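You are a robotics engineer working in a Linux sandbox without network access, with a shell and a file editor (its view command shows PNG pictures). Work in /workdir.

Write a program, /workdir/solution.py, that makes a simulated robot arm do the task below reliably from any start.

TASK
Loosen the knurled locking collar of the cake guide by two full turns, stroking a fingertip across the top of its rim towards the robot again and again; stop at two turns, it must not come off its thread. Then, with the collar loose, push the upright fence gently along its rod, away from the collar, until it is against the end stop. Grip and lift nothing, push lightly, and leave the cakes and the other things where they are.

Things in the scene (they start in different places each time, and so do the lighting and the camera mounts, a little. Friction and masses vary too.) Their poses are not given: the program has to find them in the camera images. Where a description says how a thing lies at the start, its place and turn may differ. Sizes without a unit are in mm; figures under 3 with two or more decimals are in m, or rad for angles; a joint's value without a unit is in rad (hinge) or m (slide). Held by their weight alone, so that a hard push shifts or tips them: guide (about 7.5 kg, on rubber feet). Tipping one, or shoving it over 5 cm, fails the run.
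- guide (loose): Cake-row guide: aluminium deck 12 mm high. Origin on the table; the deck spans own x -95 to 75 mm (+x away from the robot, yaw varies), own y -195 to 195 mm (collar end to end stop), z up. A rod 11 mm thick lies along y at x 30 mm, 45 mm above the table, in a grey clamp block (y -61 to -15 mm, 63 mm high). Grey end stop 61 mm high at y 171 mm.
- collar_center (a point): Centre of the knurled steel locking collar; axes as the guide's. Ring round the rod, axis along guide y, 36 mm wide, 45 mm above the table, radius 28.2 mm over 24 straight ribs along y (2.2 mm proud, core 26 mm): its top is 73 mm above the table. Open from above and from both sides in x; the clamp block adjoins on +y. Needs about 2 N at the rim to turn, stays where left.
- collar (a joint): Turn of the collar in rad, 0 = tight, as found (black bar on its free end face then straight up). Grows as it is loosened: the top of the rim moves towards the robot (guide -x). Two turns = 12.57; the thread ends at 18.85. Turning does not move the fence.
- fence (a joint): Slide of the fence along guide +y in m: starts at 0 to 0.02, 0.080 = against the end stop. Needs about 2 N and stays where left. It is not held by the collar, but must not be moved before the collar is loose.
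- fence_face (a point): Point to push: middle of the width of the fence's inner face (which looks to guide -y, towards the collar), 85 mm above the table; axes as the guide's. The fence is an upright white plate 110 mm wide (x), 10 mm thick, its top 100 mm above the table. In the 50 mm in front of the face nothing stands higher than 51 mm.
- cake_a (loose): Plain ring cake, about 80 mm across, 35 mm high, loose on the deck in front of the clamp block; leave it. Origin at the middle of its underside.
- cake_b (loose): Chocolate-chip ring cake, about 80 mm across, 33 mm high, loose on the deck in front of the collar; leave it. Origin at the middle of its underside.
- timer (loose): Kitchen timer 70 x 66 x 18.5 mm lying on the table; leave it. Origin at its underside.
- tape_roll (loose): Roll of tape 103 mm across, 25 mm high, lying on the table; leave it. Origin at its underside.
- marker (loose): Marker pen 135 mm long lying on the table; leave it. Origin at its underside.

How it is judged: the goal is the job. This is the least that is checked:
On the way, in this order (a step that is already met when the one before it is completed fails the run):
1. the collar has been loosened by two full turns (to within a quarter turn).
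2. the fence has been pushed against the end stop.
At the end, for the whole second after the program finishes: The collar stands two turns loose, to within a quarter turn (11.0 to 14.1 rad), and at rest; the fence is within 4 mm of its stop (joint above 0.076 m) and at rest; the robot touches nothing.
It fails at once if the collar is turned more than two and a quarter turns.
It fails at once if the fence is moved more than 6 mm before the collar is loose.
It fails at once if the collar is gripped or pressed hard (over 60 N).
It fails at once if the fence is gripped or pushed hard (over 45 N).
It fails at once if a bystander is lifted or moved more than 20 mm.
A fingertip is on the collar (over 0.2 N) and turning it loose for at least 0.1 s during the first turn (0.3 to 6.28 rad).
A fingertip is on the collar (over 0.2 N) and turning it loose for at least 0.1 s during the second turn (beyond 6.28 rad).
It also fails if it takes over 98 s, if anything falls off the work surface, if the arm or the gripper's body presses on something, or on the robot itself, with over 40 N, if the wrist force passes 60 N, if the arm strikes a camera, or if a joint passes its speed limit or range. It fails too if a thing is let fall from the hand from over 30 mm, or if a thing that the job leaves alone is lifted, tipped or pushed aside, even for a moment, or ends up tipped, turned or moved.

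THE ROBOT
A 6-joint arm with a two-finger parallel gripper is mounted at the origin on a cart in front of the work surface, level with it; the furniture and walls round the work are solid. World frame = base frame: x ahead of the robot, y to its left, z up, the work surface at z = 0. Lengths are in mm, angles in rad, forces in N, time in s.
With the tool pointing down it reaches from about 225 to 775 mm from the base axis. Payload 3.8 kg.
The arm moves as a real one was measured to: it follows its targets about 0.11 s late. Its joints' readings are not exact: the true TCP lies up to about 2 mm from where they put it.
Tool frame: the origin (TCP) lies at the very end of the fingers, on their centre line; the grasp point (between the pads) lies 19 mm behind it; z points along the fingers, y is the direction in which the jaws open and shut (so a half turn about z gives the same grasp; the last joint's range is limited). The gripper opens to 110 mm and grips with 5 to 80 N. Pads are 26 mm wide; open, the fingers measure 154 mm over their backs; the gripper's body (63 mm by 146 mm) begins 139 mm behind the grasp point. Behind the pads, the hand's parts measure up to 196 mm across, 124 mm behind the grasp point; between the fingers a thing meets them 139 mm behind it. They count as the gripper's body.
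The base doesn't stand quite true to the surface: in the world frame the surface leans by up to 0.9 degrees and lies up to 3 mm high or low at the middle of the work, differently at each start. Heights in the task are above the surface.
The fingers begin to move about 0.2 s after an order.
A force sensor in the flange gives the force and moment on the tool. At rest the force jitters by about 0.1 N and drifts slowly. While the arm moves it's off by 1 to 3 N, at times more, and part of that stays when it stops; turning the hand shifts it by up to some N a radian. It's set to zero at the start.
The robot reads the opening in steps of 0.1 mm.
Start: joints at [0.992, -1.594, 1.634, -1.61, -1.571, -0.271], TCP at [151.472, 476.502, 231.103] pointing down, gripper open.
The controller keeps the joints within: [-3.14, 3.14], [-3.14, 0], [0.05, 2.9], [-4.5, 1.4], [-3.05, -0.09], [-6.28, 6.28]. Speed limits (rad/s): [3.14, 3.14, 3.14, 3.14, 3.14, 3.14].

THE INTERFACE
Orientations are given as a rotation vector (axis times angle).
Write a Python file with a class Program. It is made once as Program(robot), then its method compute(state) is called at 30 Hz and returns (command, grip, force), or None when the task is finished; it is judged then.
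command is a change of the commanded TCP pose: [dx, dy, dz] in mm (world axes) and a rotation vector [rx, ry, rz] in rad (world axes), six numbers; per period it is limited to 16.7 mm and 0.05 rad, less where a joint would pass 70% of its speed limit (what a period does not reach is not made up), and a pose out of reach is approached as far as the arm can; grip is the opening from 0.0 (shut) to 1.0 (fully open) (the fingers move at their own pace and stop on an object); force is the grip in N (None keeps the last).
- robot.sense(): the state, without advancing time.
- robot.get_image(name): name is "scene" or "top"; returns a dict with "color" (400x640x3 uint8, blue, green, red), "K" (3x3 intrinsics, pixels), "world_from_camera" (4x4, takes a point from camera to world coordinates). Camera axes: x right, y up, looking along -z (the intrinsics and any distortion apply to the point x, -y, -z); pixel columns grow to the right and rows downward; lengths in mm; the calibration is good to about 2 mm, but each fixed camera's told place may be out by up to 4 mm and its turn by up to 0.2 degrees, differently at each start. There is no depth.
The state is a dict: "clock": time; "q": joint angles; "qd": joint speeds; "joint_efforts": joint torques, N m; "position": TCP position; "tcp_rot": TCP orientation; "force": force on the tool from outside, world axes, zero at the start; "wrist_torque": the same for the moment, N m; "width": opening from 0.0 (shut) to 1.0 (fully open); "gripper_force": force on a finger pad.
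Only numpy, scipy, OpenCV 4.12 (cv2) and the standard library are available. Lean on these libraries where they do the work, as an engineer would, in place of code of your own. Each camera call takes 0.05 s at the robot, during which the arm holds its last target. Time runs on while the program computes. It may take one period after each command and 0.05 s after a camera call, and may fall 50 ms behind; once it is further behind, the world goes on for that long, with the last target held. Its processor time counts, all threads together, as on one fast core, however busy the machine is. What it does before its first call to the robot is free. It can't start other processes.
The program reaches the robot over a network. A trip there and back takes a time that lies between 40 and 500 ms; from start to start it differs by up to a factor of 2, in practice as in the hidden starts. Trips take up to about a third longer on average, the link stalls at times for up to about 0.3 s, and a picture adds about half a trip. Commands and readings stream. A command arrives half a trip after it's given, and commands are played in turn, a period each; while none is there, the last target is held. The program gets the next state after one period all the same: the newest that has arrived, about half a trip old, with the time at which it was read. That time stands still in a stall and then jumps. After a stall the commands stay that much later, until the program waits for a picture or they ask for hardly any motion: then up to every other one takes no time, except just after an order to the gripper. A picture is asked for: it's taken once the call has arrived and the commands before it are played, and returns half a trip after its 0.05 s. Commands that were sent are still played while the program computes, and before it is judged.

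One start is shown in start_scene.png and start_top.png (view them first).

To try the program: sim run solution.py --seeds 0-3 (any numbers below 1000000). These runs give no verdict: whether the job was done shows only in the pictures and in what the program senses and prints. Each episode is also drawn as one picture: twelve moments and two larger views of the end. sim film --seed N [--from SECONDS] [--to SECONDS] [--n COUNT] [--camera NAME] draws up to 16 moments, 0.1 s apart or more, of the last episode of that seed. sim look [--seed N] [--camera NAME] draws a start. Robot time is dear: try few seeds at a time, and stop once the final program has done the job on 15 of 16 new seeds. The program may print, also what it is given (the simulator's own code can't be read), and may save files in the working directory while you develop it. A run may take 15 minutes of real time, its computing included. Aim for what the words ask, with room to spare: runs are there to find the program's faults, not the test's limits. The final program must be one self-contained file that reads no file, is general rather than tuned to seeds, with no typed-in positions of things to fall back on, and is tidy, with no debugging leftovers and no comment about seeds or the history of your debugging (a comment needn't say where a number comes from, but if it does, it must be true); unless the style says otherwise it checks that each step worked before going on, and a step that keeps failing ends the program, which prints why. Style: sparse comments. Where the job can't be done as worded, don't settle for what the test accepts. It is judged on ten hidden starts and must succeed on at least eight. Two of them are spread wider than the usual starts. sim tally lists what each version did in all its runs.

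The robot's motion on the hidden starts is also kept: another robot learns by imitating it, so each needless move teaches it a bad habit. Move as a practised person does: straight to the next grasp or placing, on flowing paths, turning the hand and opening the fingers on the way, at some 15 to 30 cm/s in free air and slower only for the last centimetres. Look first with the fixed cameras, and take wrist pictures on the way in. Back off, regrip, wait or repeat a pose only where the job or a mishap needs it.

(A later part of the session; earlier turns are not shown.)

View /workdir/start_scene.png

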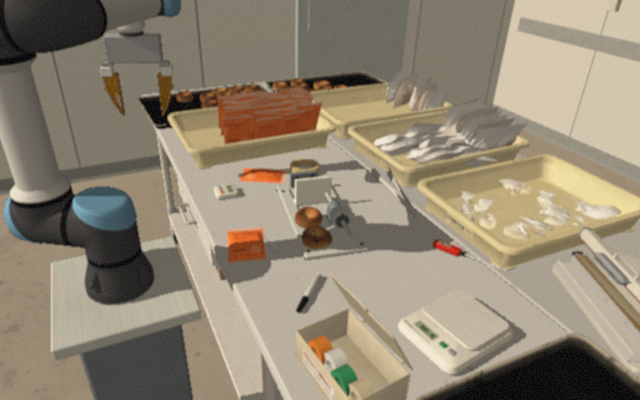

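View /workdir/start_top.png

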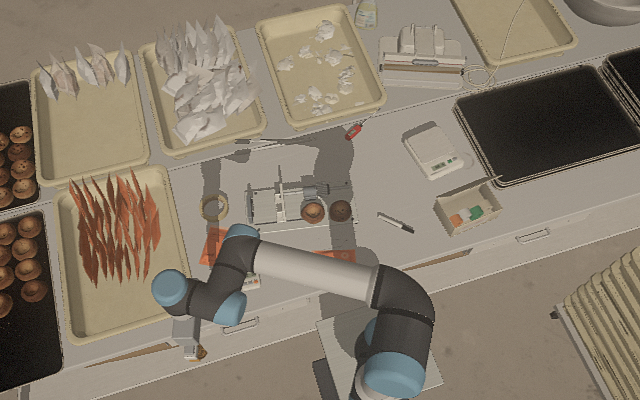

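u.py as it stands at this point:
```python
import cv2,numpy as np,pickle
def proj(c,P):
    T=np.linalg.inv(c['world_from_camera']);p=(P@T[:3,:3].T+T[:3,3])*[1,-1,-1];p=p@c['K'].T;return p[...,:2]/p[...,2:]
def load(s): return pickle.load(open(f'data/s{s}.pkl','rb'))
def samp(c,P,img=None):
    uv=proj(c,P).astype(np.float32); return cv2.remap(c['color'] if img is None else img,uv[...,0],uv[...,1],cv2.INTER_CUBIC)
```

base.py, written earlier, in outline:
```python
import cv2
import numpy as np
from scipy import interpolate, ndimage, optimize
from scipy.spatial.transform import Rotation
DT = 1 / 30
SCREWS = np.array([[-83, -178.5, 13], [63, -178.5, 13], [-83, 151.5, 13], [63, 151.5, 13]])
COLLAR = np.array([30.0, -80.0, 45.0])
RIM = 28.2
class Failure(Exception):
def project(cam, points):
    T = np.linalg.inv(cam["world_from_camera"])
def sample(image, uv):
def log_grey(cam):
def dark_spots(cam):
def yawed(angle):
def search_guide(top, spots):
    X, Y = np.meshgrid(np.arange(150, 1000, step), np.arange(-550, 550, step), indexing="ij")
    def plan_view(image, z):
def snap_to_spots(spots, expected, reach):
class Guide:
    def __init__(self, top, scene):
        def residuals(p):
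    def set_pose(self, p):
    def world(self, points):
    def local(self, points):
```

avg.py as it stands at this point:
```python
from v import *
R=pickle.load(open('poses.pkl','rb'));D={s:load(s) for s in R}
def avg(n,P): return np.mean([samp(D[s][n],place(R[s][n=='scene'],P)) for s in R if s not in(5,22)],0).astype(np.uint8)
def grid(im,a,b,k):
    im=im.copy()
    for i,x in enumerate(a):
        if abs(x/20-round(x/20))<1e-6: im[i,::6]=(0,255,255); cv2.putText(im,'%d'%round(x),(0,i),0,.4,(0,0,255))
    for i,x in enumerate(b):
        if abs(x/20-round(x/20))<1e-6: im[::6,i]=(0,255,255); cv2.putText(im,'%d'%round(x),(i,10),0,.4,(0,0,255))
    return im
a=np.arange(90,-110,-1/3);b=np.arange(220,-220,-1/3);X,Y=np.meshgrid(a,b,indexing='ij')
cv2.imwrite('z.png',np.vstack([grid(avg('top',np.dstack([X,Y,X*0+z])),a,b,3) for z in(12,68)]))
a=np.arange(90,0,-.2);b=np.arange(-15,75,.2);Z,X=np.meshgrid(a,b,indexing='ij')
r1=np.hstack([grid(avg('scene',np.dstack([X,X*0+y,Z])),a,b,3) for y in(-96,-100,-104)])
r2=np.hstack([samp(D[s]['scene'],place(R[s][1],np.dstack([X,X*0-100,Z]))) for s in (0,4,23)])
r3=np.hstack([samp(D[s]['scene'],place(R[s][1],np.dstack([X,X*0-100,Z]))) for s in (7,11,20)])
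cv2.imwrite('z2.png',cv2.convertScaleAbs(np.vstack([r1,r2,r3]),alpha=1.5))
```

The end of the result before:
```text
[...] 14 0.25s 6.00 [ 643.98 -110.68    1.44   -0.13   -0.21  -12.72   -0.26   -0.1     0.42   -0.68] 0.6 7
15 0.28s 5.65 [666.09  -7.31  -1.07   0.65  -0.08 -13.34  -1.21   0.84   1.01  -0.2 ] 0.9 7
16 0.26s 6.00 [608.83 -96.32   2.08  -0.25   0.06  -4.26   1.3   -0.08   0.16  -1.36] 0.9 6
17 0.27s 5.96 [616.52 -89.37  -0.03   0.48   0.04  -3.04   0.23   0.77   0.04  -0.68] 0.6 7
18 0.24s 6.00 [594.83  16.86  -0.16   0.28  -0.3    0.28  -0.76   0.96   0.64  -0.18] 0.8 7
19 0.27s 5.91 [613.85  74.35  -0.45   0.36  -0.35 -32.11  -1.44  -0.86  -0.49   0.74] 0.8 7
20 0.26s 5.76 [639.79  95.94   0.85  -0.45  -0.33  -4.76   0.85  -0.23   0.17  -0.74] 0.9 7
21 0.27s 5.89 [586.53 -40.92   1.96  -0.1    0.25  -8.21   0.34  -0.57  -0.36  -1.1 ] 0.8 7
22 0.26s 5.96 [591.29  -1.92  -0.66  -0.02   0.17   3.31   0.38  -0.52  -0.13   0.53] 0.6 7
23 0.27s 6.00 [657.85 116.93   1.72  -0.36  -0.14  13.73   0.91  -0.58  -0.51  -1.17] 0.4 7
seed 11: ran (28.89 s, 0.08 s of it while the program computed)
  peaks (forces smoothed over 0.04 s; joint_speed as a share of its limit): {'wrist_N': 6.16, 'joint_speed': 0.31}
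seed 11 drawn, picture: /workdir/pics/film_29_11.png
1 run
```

```bash
cd /workdir; python3 -c "import matplotlib" ; cat > pl.py <<'E'
import cv2,numpy as np
def plot(t,rows,fn,W=1700,H=230):
    out=[]
    for name,ys in rows:
        im=np.full((H,W,3),255,np.uint8); lo=min(np.min(y) for y in ys); hi=max(np.max(y) for y in ys)+1e-6
        st=10**np.floor(np.log10((hi-lo)/2.5)); st*= 1 if (hi-lo)/st<10 else 2 if (hi-lo)/st<18 else 5
        Y=lambda y:(H-8-(y-lo)/(hi-lo)*(H-16)); X=lambda x:40+(x-t[0])/(t[-1]-t[0])*(W-45)
        for v in np.arange(np.ceil(lo/st)*st,hi,st): cv2.line(im,(40,int(Y(v))),(W,int(Y(v))),(220,220,220)); cv2.putText(im,'%g'%round(v,3),(0,int(Y(v))+4),0,.4,(0,0,0))
        for v in np.arange(np.ceil(t[0]),t[-1]): cv2.line(im,(int(X(v)),0),(int(X(v)),H),(230,230,230)); cv2.putText(im,'%d'%v,(int(X(v)),H-2),0,.35,(0,0,0))
        for y,c in zip(ys,[(0,0,220),(0,150,0),(220,0,0)]): cv2.polylines(im,[np.int32(np.c_[X(t),Y(y)])],False,c,1,cv2.LINE_AA)
        cv2.putText(im,name,(50,15),0,.5,(0,0,0)); out.append(im)
    cv2.imwrite(fn,np.vstack(out))
E
python3 -c "
from pl import *;import pickle
L,P=pickle.load(open('exp.pkl','rb'))
L=L[125:]
t,c,p,f,m=[np.array([l[i] for l in L]) for i in range(1,6)]
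plot(t,[('x',[c[:,0],p[:,0]]),('z',[c[:,2],p[:,2]]),('f',f.T),('m',m.T)],'z.png',H=300)
from u import proj
u,v=proj(P[0][0],P[1][1]['position']).astype(int)
T=[cv2.resize(a['color'][v-60:v+30,u-35:u+35],None,fx=7,fy=7,interpolation=cv2.INTER_CUBIC) for a,b in P]
cv2.imwrite('z2.png',np.vstack([np.hstack(T[:3]),np.hstack(T[3:])]))
"
```

View /workdir/z.png

View /workdir/z2.png

View /workdir/pics/film_29_11.png

```text
Traceback (most recent call last):
  File "<string>", line 1, in <module>
    import matplotlib
ModuleNotFoundError: No module named 'matplotlib'
```

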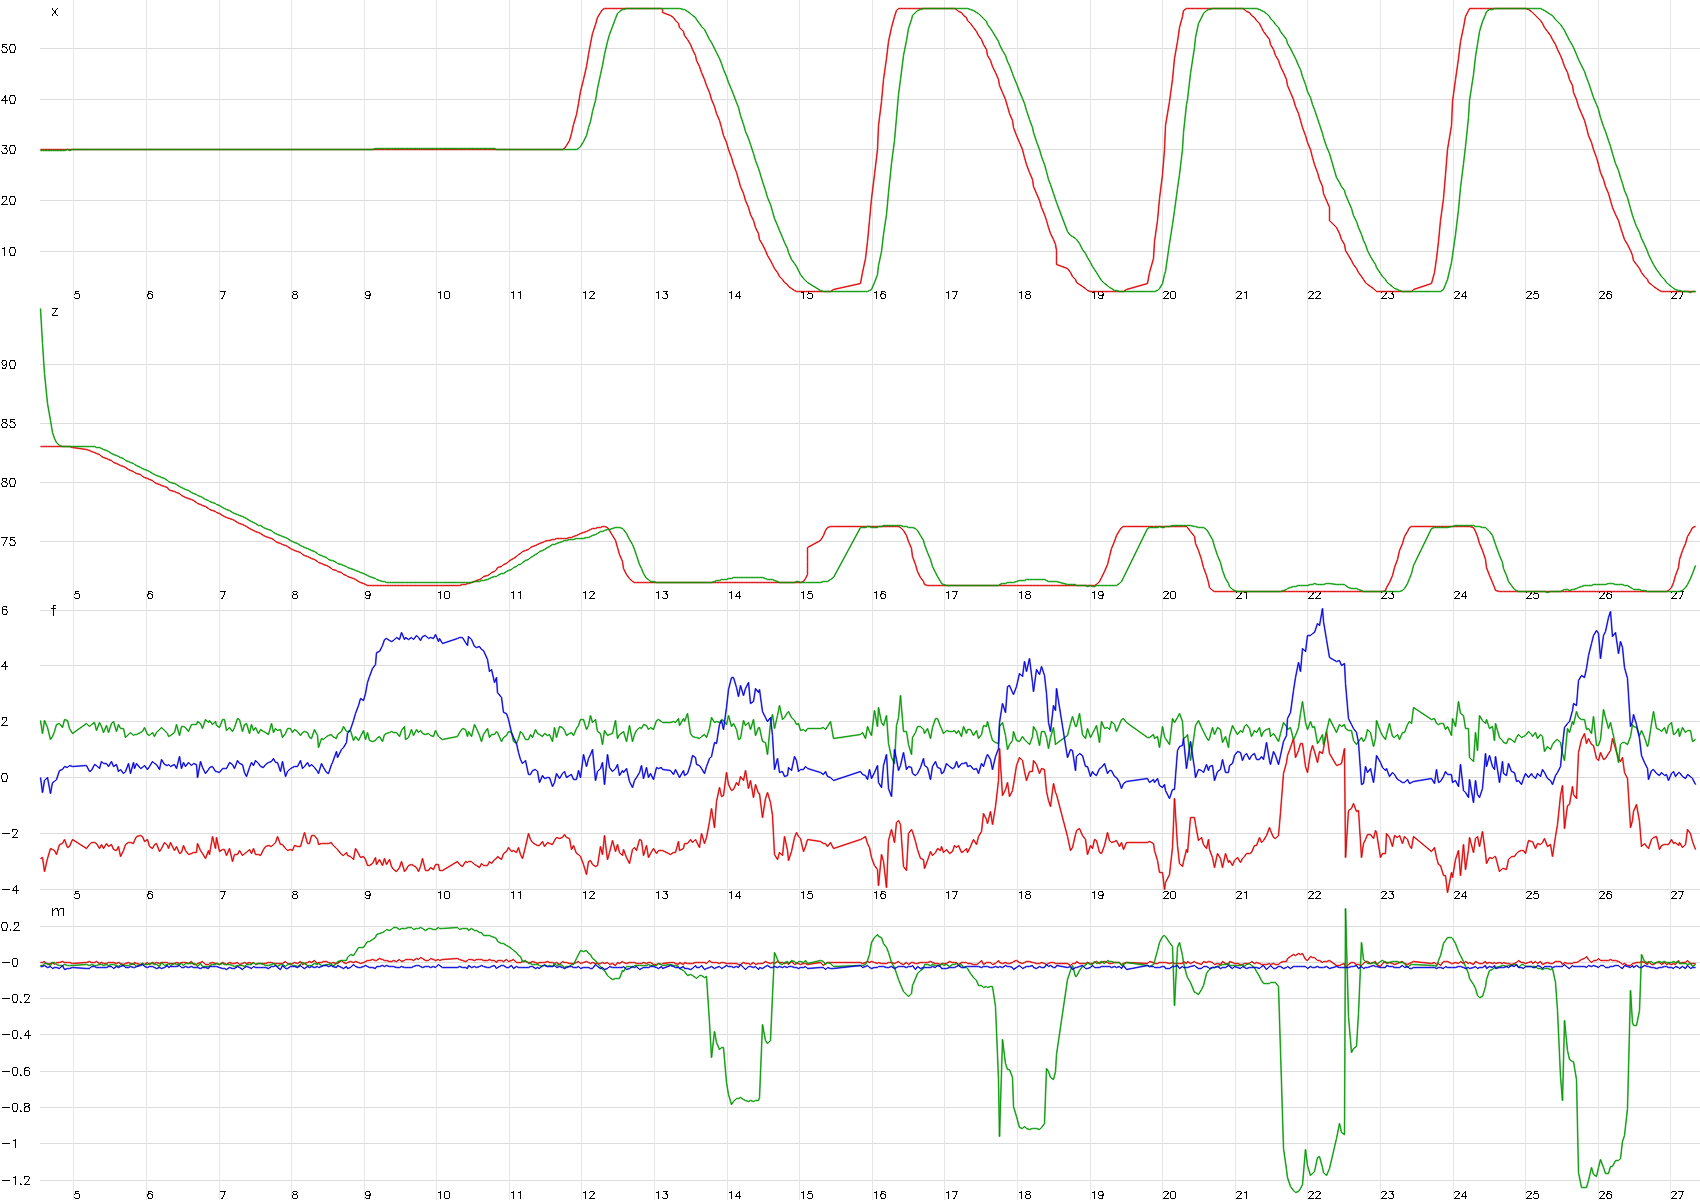

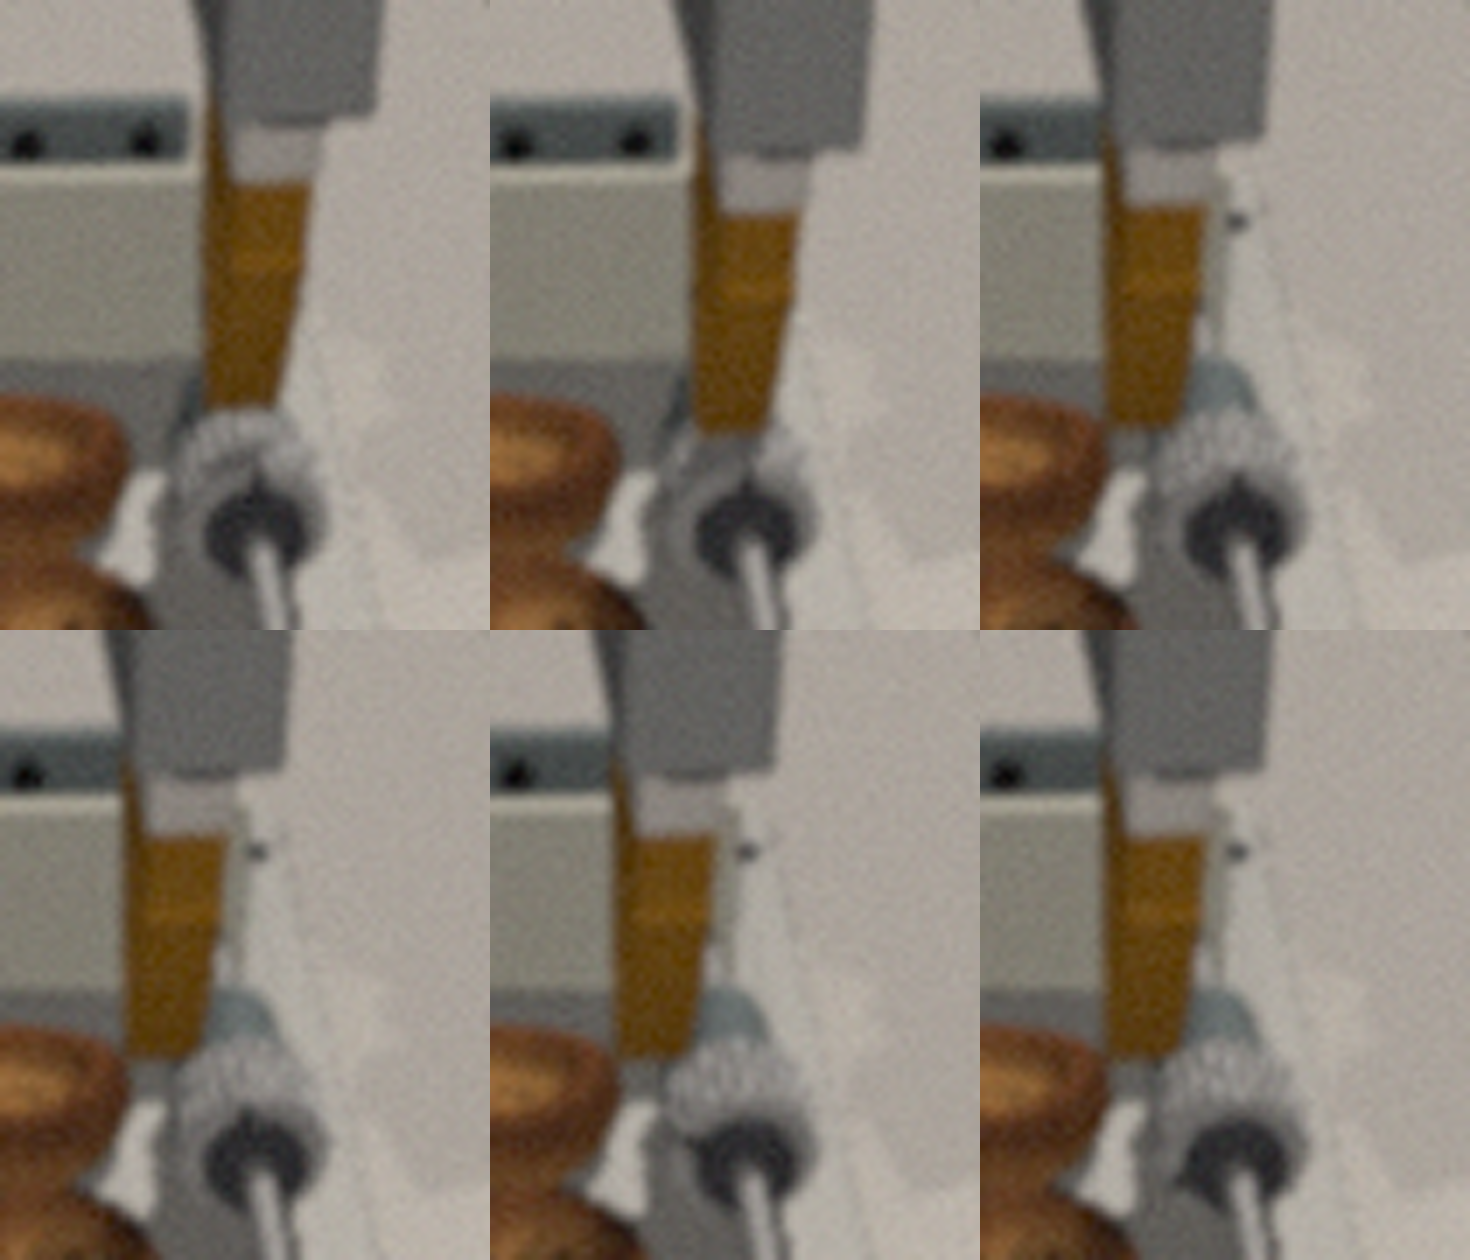

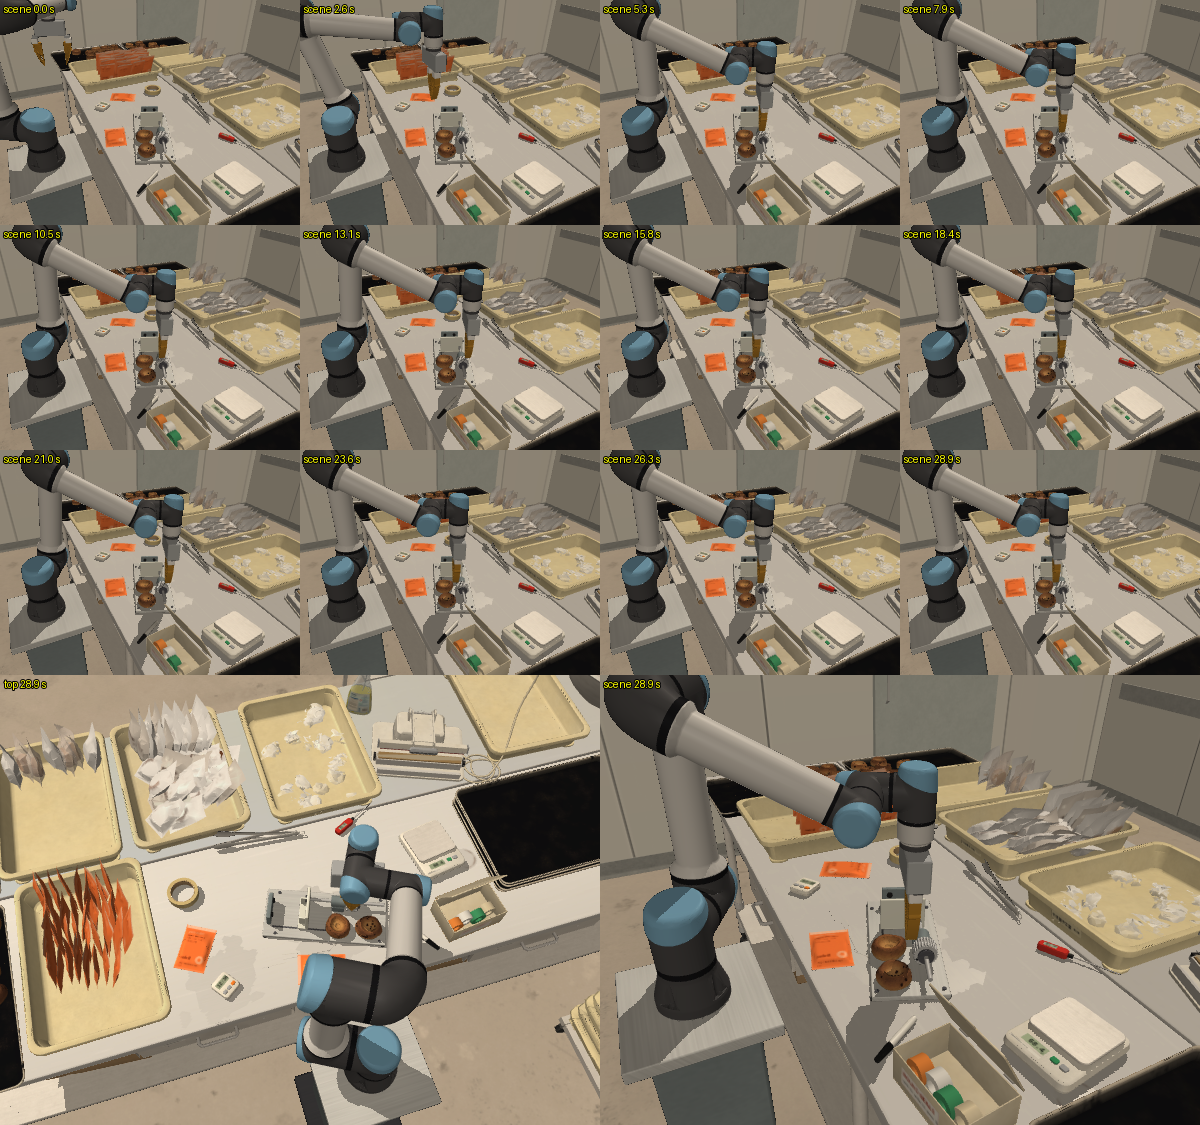

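```bash
cd /workdir; cat > avg2.py <<'E'
from base import *; from u import load; import pickle
from avg import grid
G={s:Guide(load(s)['top'],load(s)['scene']) for s in range(24)}
def sv(s,P): return sample(load(s)['scene']['color'],G[s].pixels(P))
a=np.arange(130,0,-1/3);b=np.arange(-90,90,1/3);Z,X=np.meshgrid(a,b,indexing='ij')
r1=np.hstack([grid(np.mean([sv(s,np.dstack([X,X*0+y,Z])) for s in G],0).astype(np.uint8),a,b,3) for y in(50,60,70)])
a=np.arange(90,0,-1/6);b=np.arange(-15,75,1/6);Z,X=np.meshgrid(a,b,indexing='ij')
r2=np.hstack([grid(cv2.convertScaleAbs(np.mean([sv(s,np.dstack([X,X*0+y,Z])) for s in G],0),alpha=1.5),a,b,3) for y in(-98,-101,-104)])
a=np.arange(70,-70,-1/3);b=np.arange(190,10,-1/3);X,Y=np.meshgrid(a,b,indexing='ij')
r3=np.hstack([grid(sample(load(s)['top']['color'],project(load(s)['top'],G[s].world(np.dstack([X,Y,X*0+100])))+G[s].fit.x[6:8]),a,b,3) for s in(1,2,14)])
cv2.imwrite('z.png',np.vstack([r1,r2[:,:1620],r3]))
E
python3 avg2.py
```

View /workdir/z.png

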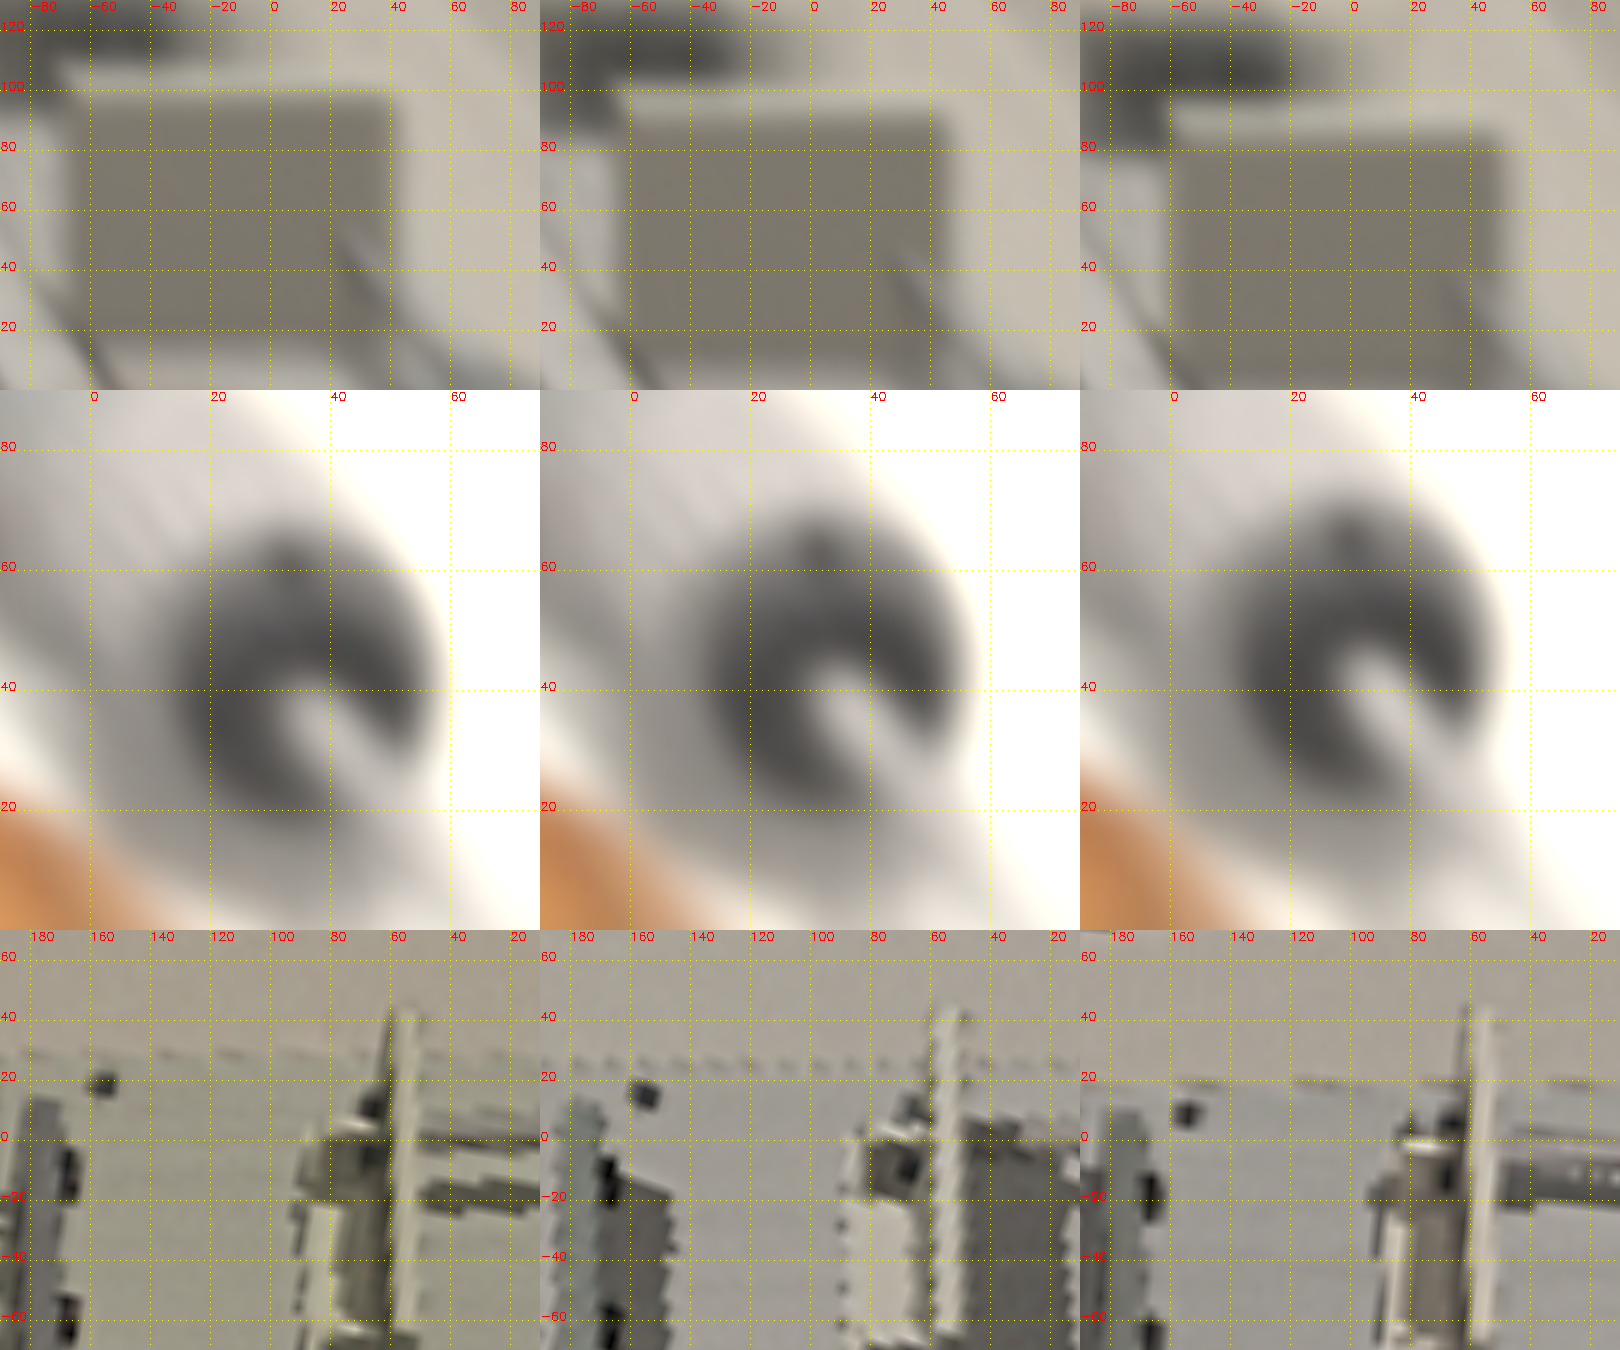

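```bash
cd /workdir; cat > motion.py <<'E'

class Program:
    def __init__(self, robot):
        self.robot = robot
        self.steps = self.job()
        self.trace = None

    def compute(self, state):
        self.state = state
        try:
            command = next(self.steps)
        except StopIteration:
            return None
        except Failure as why:
            print("Stopped:", why)
            return None
        return command, 0.0, 20.0

    def tip(self):
        return self.guide.local(self.state["position"])

    def force(self):
        return self.state["force"] @ self.guide.axes

    def attitude(self, lean):
        """Fingers down, jaws along the rod, the tip leading towards the end stop by `lean`."""
        down = Rotation.from_matrix(self.guide.axes) * Rotation.from_euler("yx", [np.pi, lean])
        return down

    def step_to(self, point, rotation=None):
        rotation = self.rotation if rotation is None else rotation
        move = self.guide.axes @ (point - self.target)
        turn = (rotation * self.rotation.inv()).as_rotvec()
        self.target, self.rotation = np.array(point, float), rotation
        return np.r_[move, turn]

    def follow(self, points, speed, rotation=None, end_speed=0.0, start_speed=0.0):
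        """Run along a polyline at up to `speed`, with smooth ramps, turning the hand on the way."""
        points = np.vstack([self.target, points])
        along = np.r_[0, np.cumsum(np.linalg.norm(np.diff(points, axis=0), axis=1))]
        turn = np.zeros(3) if rotation is None else (rotation * self.rotation.inv()).as_rotvec()
        ramp = 0.12 + speed / 450
        seconds = max(along[-1] / speed + ramp * (1 - (start_speed + end_speed) / speed / 2), 2 * ramp)
        t = np.arange(0.5, np.ceil(seconds / DT)) * DT
        pace = np.interp(t, [0, ramp, t[-1] + DT / 2 - ramp, t[-1] + DT / 2], [start_speed, speed, speed, end_speed])
        start = self.rotation
        for done in np.cumsum(pace) / pace.sum():
            point = [np.interp(done * along[-1], along, axis) for axis in points.T]
            yield self.step_to(point, Rotation.from_rotvec(turn * done) * start)

    def curve(self, *controls):
        return interpolate.BPoly(np.vstack([self.target, *controls])[:, None], [0, 1])(np.linspace(0, 1, 80)[1:])

    def creep(self, axis, sign, speed, lead):
        """Advance one period, never more than `lead` ahead of the last reading, which bounds the force at any delay."""
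        room = lead - sign * (self.target - self.tip())[axis]
        return self.step_to(self.target + np.eye(3)[axis] * sign * np.clip(room, 0, speed * DT))

    def job(self):
        self.guide = Guide(self.robot.get_image("top"), self.robot.get_image("scene"))
        self.target, self.rotation = self.tip(), Rotation.from_rotvec(self.state["tcp_rot"])
        yield from self.touch_rim()
        yield from self.loosen()
        yield from self.push_fence()

    def touch_rim(self):
        hover = COLLAR + [9, 0, RIM + 10]
        path = self.curve([*(0.4 * self.target[:2] + 0.6 * hover[:2]), self.target[2]], hover + [0, 0, 150], hover)
        yield from self.follow(path, 280, self.attitude(0), end_speed=12)
        free = []
        while True:
            z, fz = self.tip()[2], self.force()[2]
            if z > hover[2] - 1 or not free:
                free.append(fz)
            elif fz - np.median(free[-6:]) > 4:
                break
            if z < COLLAR[2] + RIM - 9:
                raise Failure("no contact with the collar")
            yield self.creep(2, -1, 12, 3.0)
        self.rest_force = np.median(free[-6:])
        self.top = z + (fz - self.rest_force) / PAD_STIFFNESS

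    def rim_path(self, xs, depth):
        overhang = np.maximum(np.abs(xs) - PAD_HALF, 0)
        z = self.top - depth - RIM + np.sqrt(RIM ** 2 - overhang ** 2)
        return np.c_[COLLAR[0] + xs, np.full_like(xs, COLLAR[1]), z]

    def loosen(self):
        depth = 3.5
        start = 9
        self.pics=[]
        for n in range(9):
            path = self.rim_path(np.linspace(start, -REACH, 40), depth)
            if n:
                high = self.top + 9
                yield from self.follow(self.curve([*self.target[:2], high], [*path[0, :2], high], path[0]+[0,0,9], path[0]), 110)
            else:
                yield from self.follow(path[:1], 20)
            clear = [path[-1, 0] - 1, COLLAR[1], self.top + 3]
            yield from self.follow(np.vstack([path, clear]), 55)
            self.pics.append(self.robot.get_image("scene"))
            start = REACH

    def push_fence(self):
        x, z = -10, 85
        path = self.curve([x, self.target[1] + 20, z + 10], [x, -20, z], [x, 20, z])
        yield from self.follow(path, 170, self.attitude(0.35), end_speed=50)
        yield from self.follow([[x, 100, z]], 50, start_speed=50, end_speed=15)
        slide = []
        while True:
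            y, fy = self.tip()[1], -self.force()[1]
            if y < 100 or not slide:
                slide.append(fy)
            elif fy - np.median(slide[-10:]) > 5:
                break
            if y > 140:
                raise Failure("no stop")
            yield self.creep(1, 1, 15, 2.5)
        print('stop', y)
        yield from self.follow(self.curve(self.target + [0, -25, 0], self.target + [0, -30, 40]), 150)
        for _ in range(15): yield np.zeros(6)

PAD_STIFFNESS=3.0; PAD_HALF=12.0; REACH=19.0
E
cat > dbg.py <<'E'

import pickle
_P=Program
class Program(_P):
    def __init__(s,r):
        s.L=[]; s.shots=[]
        class R:
            def get_image(_,n):
                c=r.get_image(n); s.shots.append((n,c,r.sense()['clock'])); return c
            def sense(_): return r.sense()
        _P.__init__(s,R())
    def compute(s,st):
        o=_P.compute(s,st)
        if hasattr(s,'target'): s.L.append((st['clock'],s.target.copy(),s.tip(),s.force(),st['wrist_torque']@s.guide.axes))
        if o is None:
            s.robot.get_image('scene'); s.robot.get_image('top')
            k='%d'%abs(s.shots[0][1]['world_from_camera'][0,3]*1e5)
            pickle.dump((s.L,s.shots),open('data/k%s.pkl'%k,'wb')); print('KEY',k)
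        return o
E
cat > go.sh <<'E'
#!/bin/bash
# go.sh program seeds
cat $1 dbg.py > logged.py; sim run logged.py --seeds $2 > out.txt; grep -v KEY out.txt; awk '/^seed/{s=$2+0} /KEY/{print "mv data/k"$2".pkl data/r"s".pkl"}' out.txt | sh
E
chmod +x go.sh; cat > show.py <<'E'
from pl import *;import pickle,sys
L,P=pickle.load(open(f'data/r{sys.argv[1]}.pkl','rb'))
t,c,p,f,m=[np.array([l[i] for l in L[85:]]) for i in range(5)]
plot(t,[('x',[c[:,0],p[:,0]]),('y',[c[:,1],p[:,1]]),('z',[np.minimum(c[:,2],95),np.minimum(p[:,2],95)]),('f',f.T),('m',m.T)],'z.png',H=260)
E
cat base.py motion.py > exp2.py; ./go.sh exp2.py 7; python3 show.py 7
```

View /workdir/z.png

```text
seed 7: ran (31.81 s, 0.1 s of it while the program computed)
  peaks (forces smoothed over 0.04 s; joint_speed as a share of its limit): {'wrist_N': 19.42, 'joint_speed': 0.21}
  printed:
    stop 117.87955647349472
seed 7 drawn, picture: /workdir/pics/film_30_7.png
1 run
```

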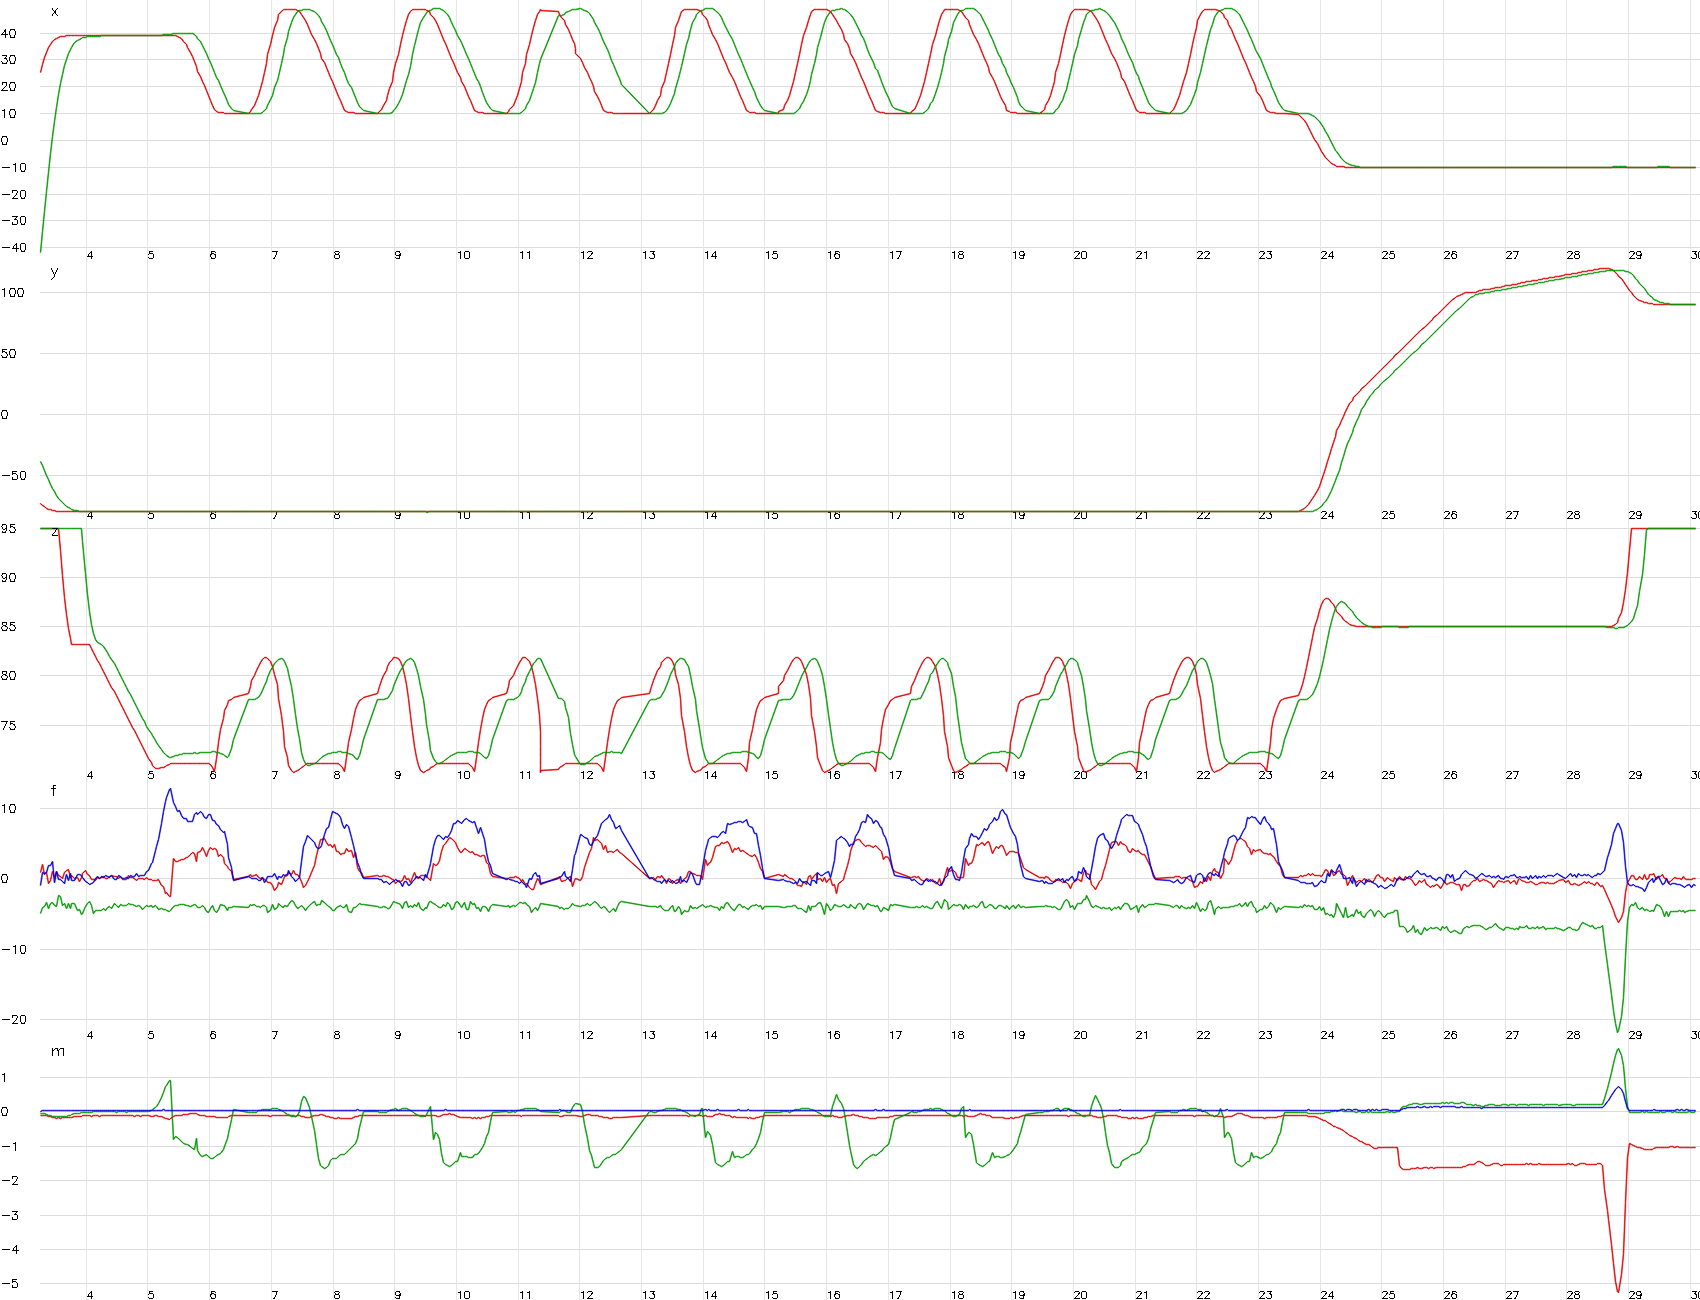

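```bash
cd /workdir; ./go.sh exp2.py 1-3; cat > seq.py <<'E'
from base import *; import pickle,sys
rows=[]
for s in sys.argv[1:]:
    L,P=pickle.load(open(f'data/r{s}.pkl','rb')); g=Guide(P[0][1],P[1][1])
    Z,X=np.meshgrid(np.arange(85,5,-.5),np.arange(-10,70,.5),indexing='ij'); uv=g.pixels(np.dstack([X,X*0-101,Z]))
    I=np.array([sample(cv2.GaussianBlur(p[1]['color'].astype(np.float32).mean(2),(0,0),.5),uv) for p in P[2:-2]])
    B=np.median(I,0); pad=[np.zeros_like(B)]*(11-len(I))
    rows+=[np.hstack((list(I*1.6)+pad)[:11]),np.hstack((list((I-B)*7+128)+pad)[:11])]
cv2.imwrite('z2.png',np.clip(np.vstack(rows),0,255))
E
python3 seq.py 7 1 2 3
```

View /workdir/z2.png

```text
seed 1: ran (31.24 s, 0.12 s of it while the program computed)
  peaks (forces smoothed over 0.04 s; joint_speed as a share of its limit): {'wrist_N': 14.77, 'joint_speed': 0.24}
  printed:
    stop 116.36370157674956
seed 2: ran (32.65 s, 0.12 s of it while the program computed)
  peaks (forces smoothed over 0.04 s; joint_speed as a share of its limit): {'wrist_N': 15.11, 'joint_speed': 0.2}
  printed:
    stop 116.30011138224488
seed 3: ran (33.47 s, 0.13 s of it while the program computed)
  peaks (forces smoothed over 0.04 s; joint_speed as a share of its limit): {'wrist_N': 14.54, 'joint_speed': 0.22}
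  printed:
    stop 119.27104477382649
seed 1 drawn, picture: /workdir/pics/film_33_1.png
seed 2 drawn, picture: /workdir/pics/film_33_2.png
seed 3 drawn, picture: /workdir/pics/film_33_3.png
3 run
[ WARN:0@1.569] global loadsave.cpp:1063 imwrite_ Unsupported depth image for selected encoder is fallbacked to CV_8U.
```

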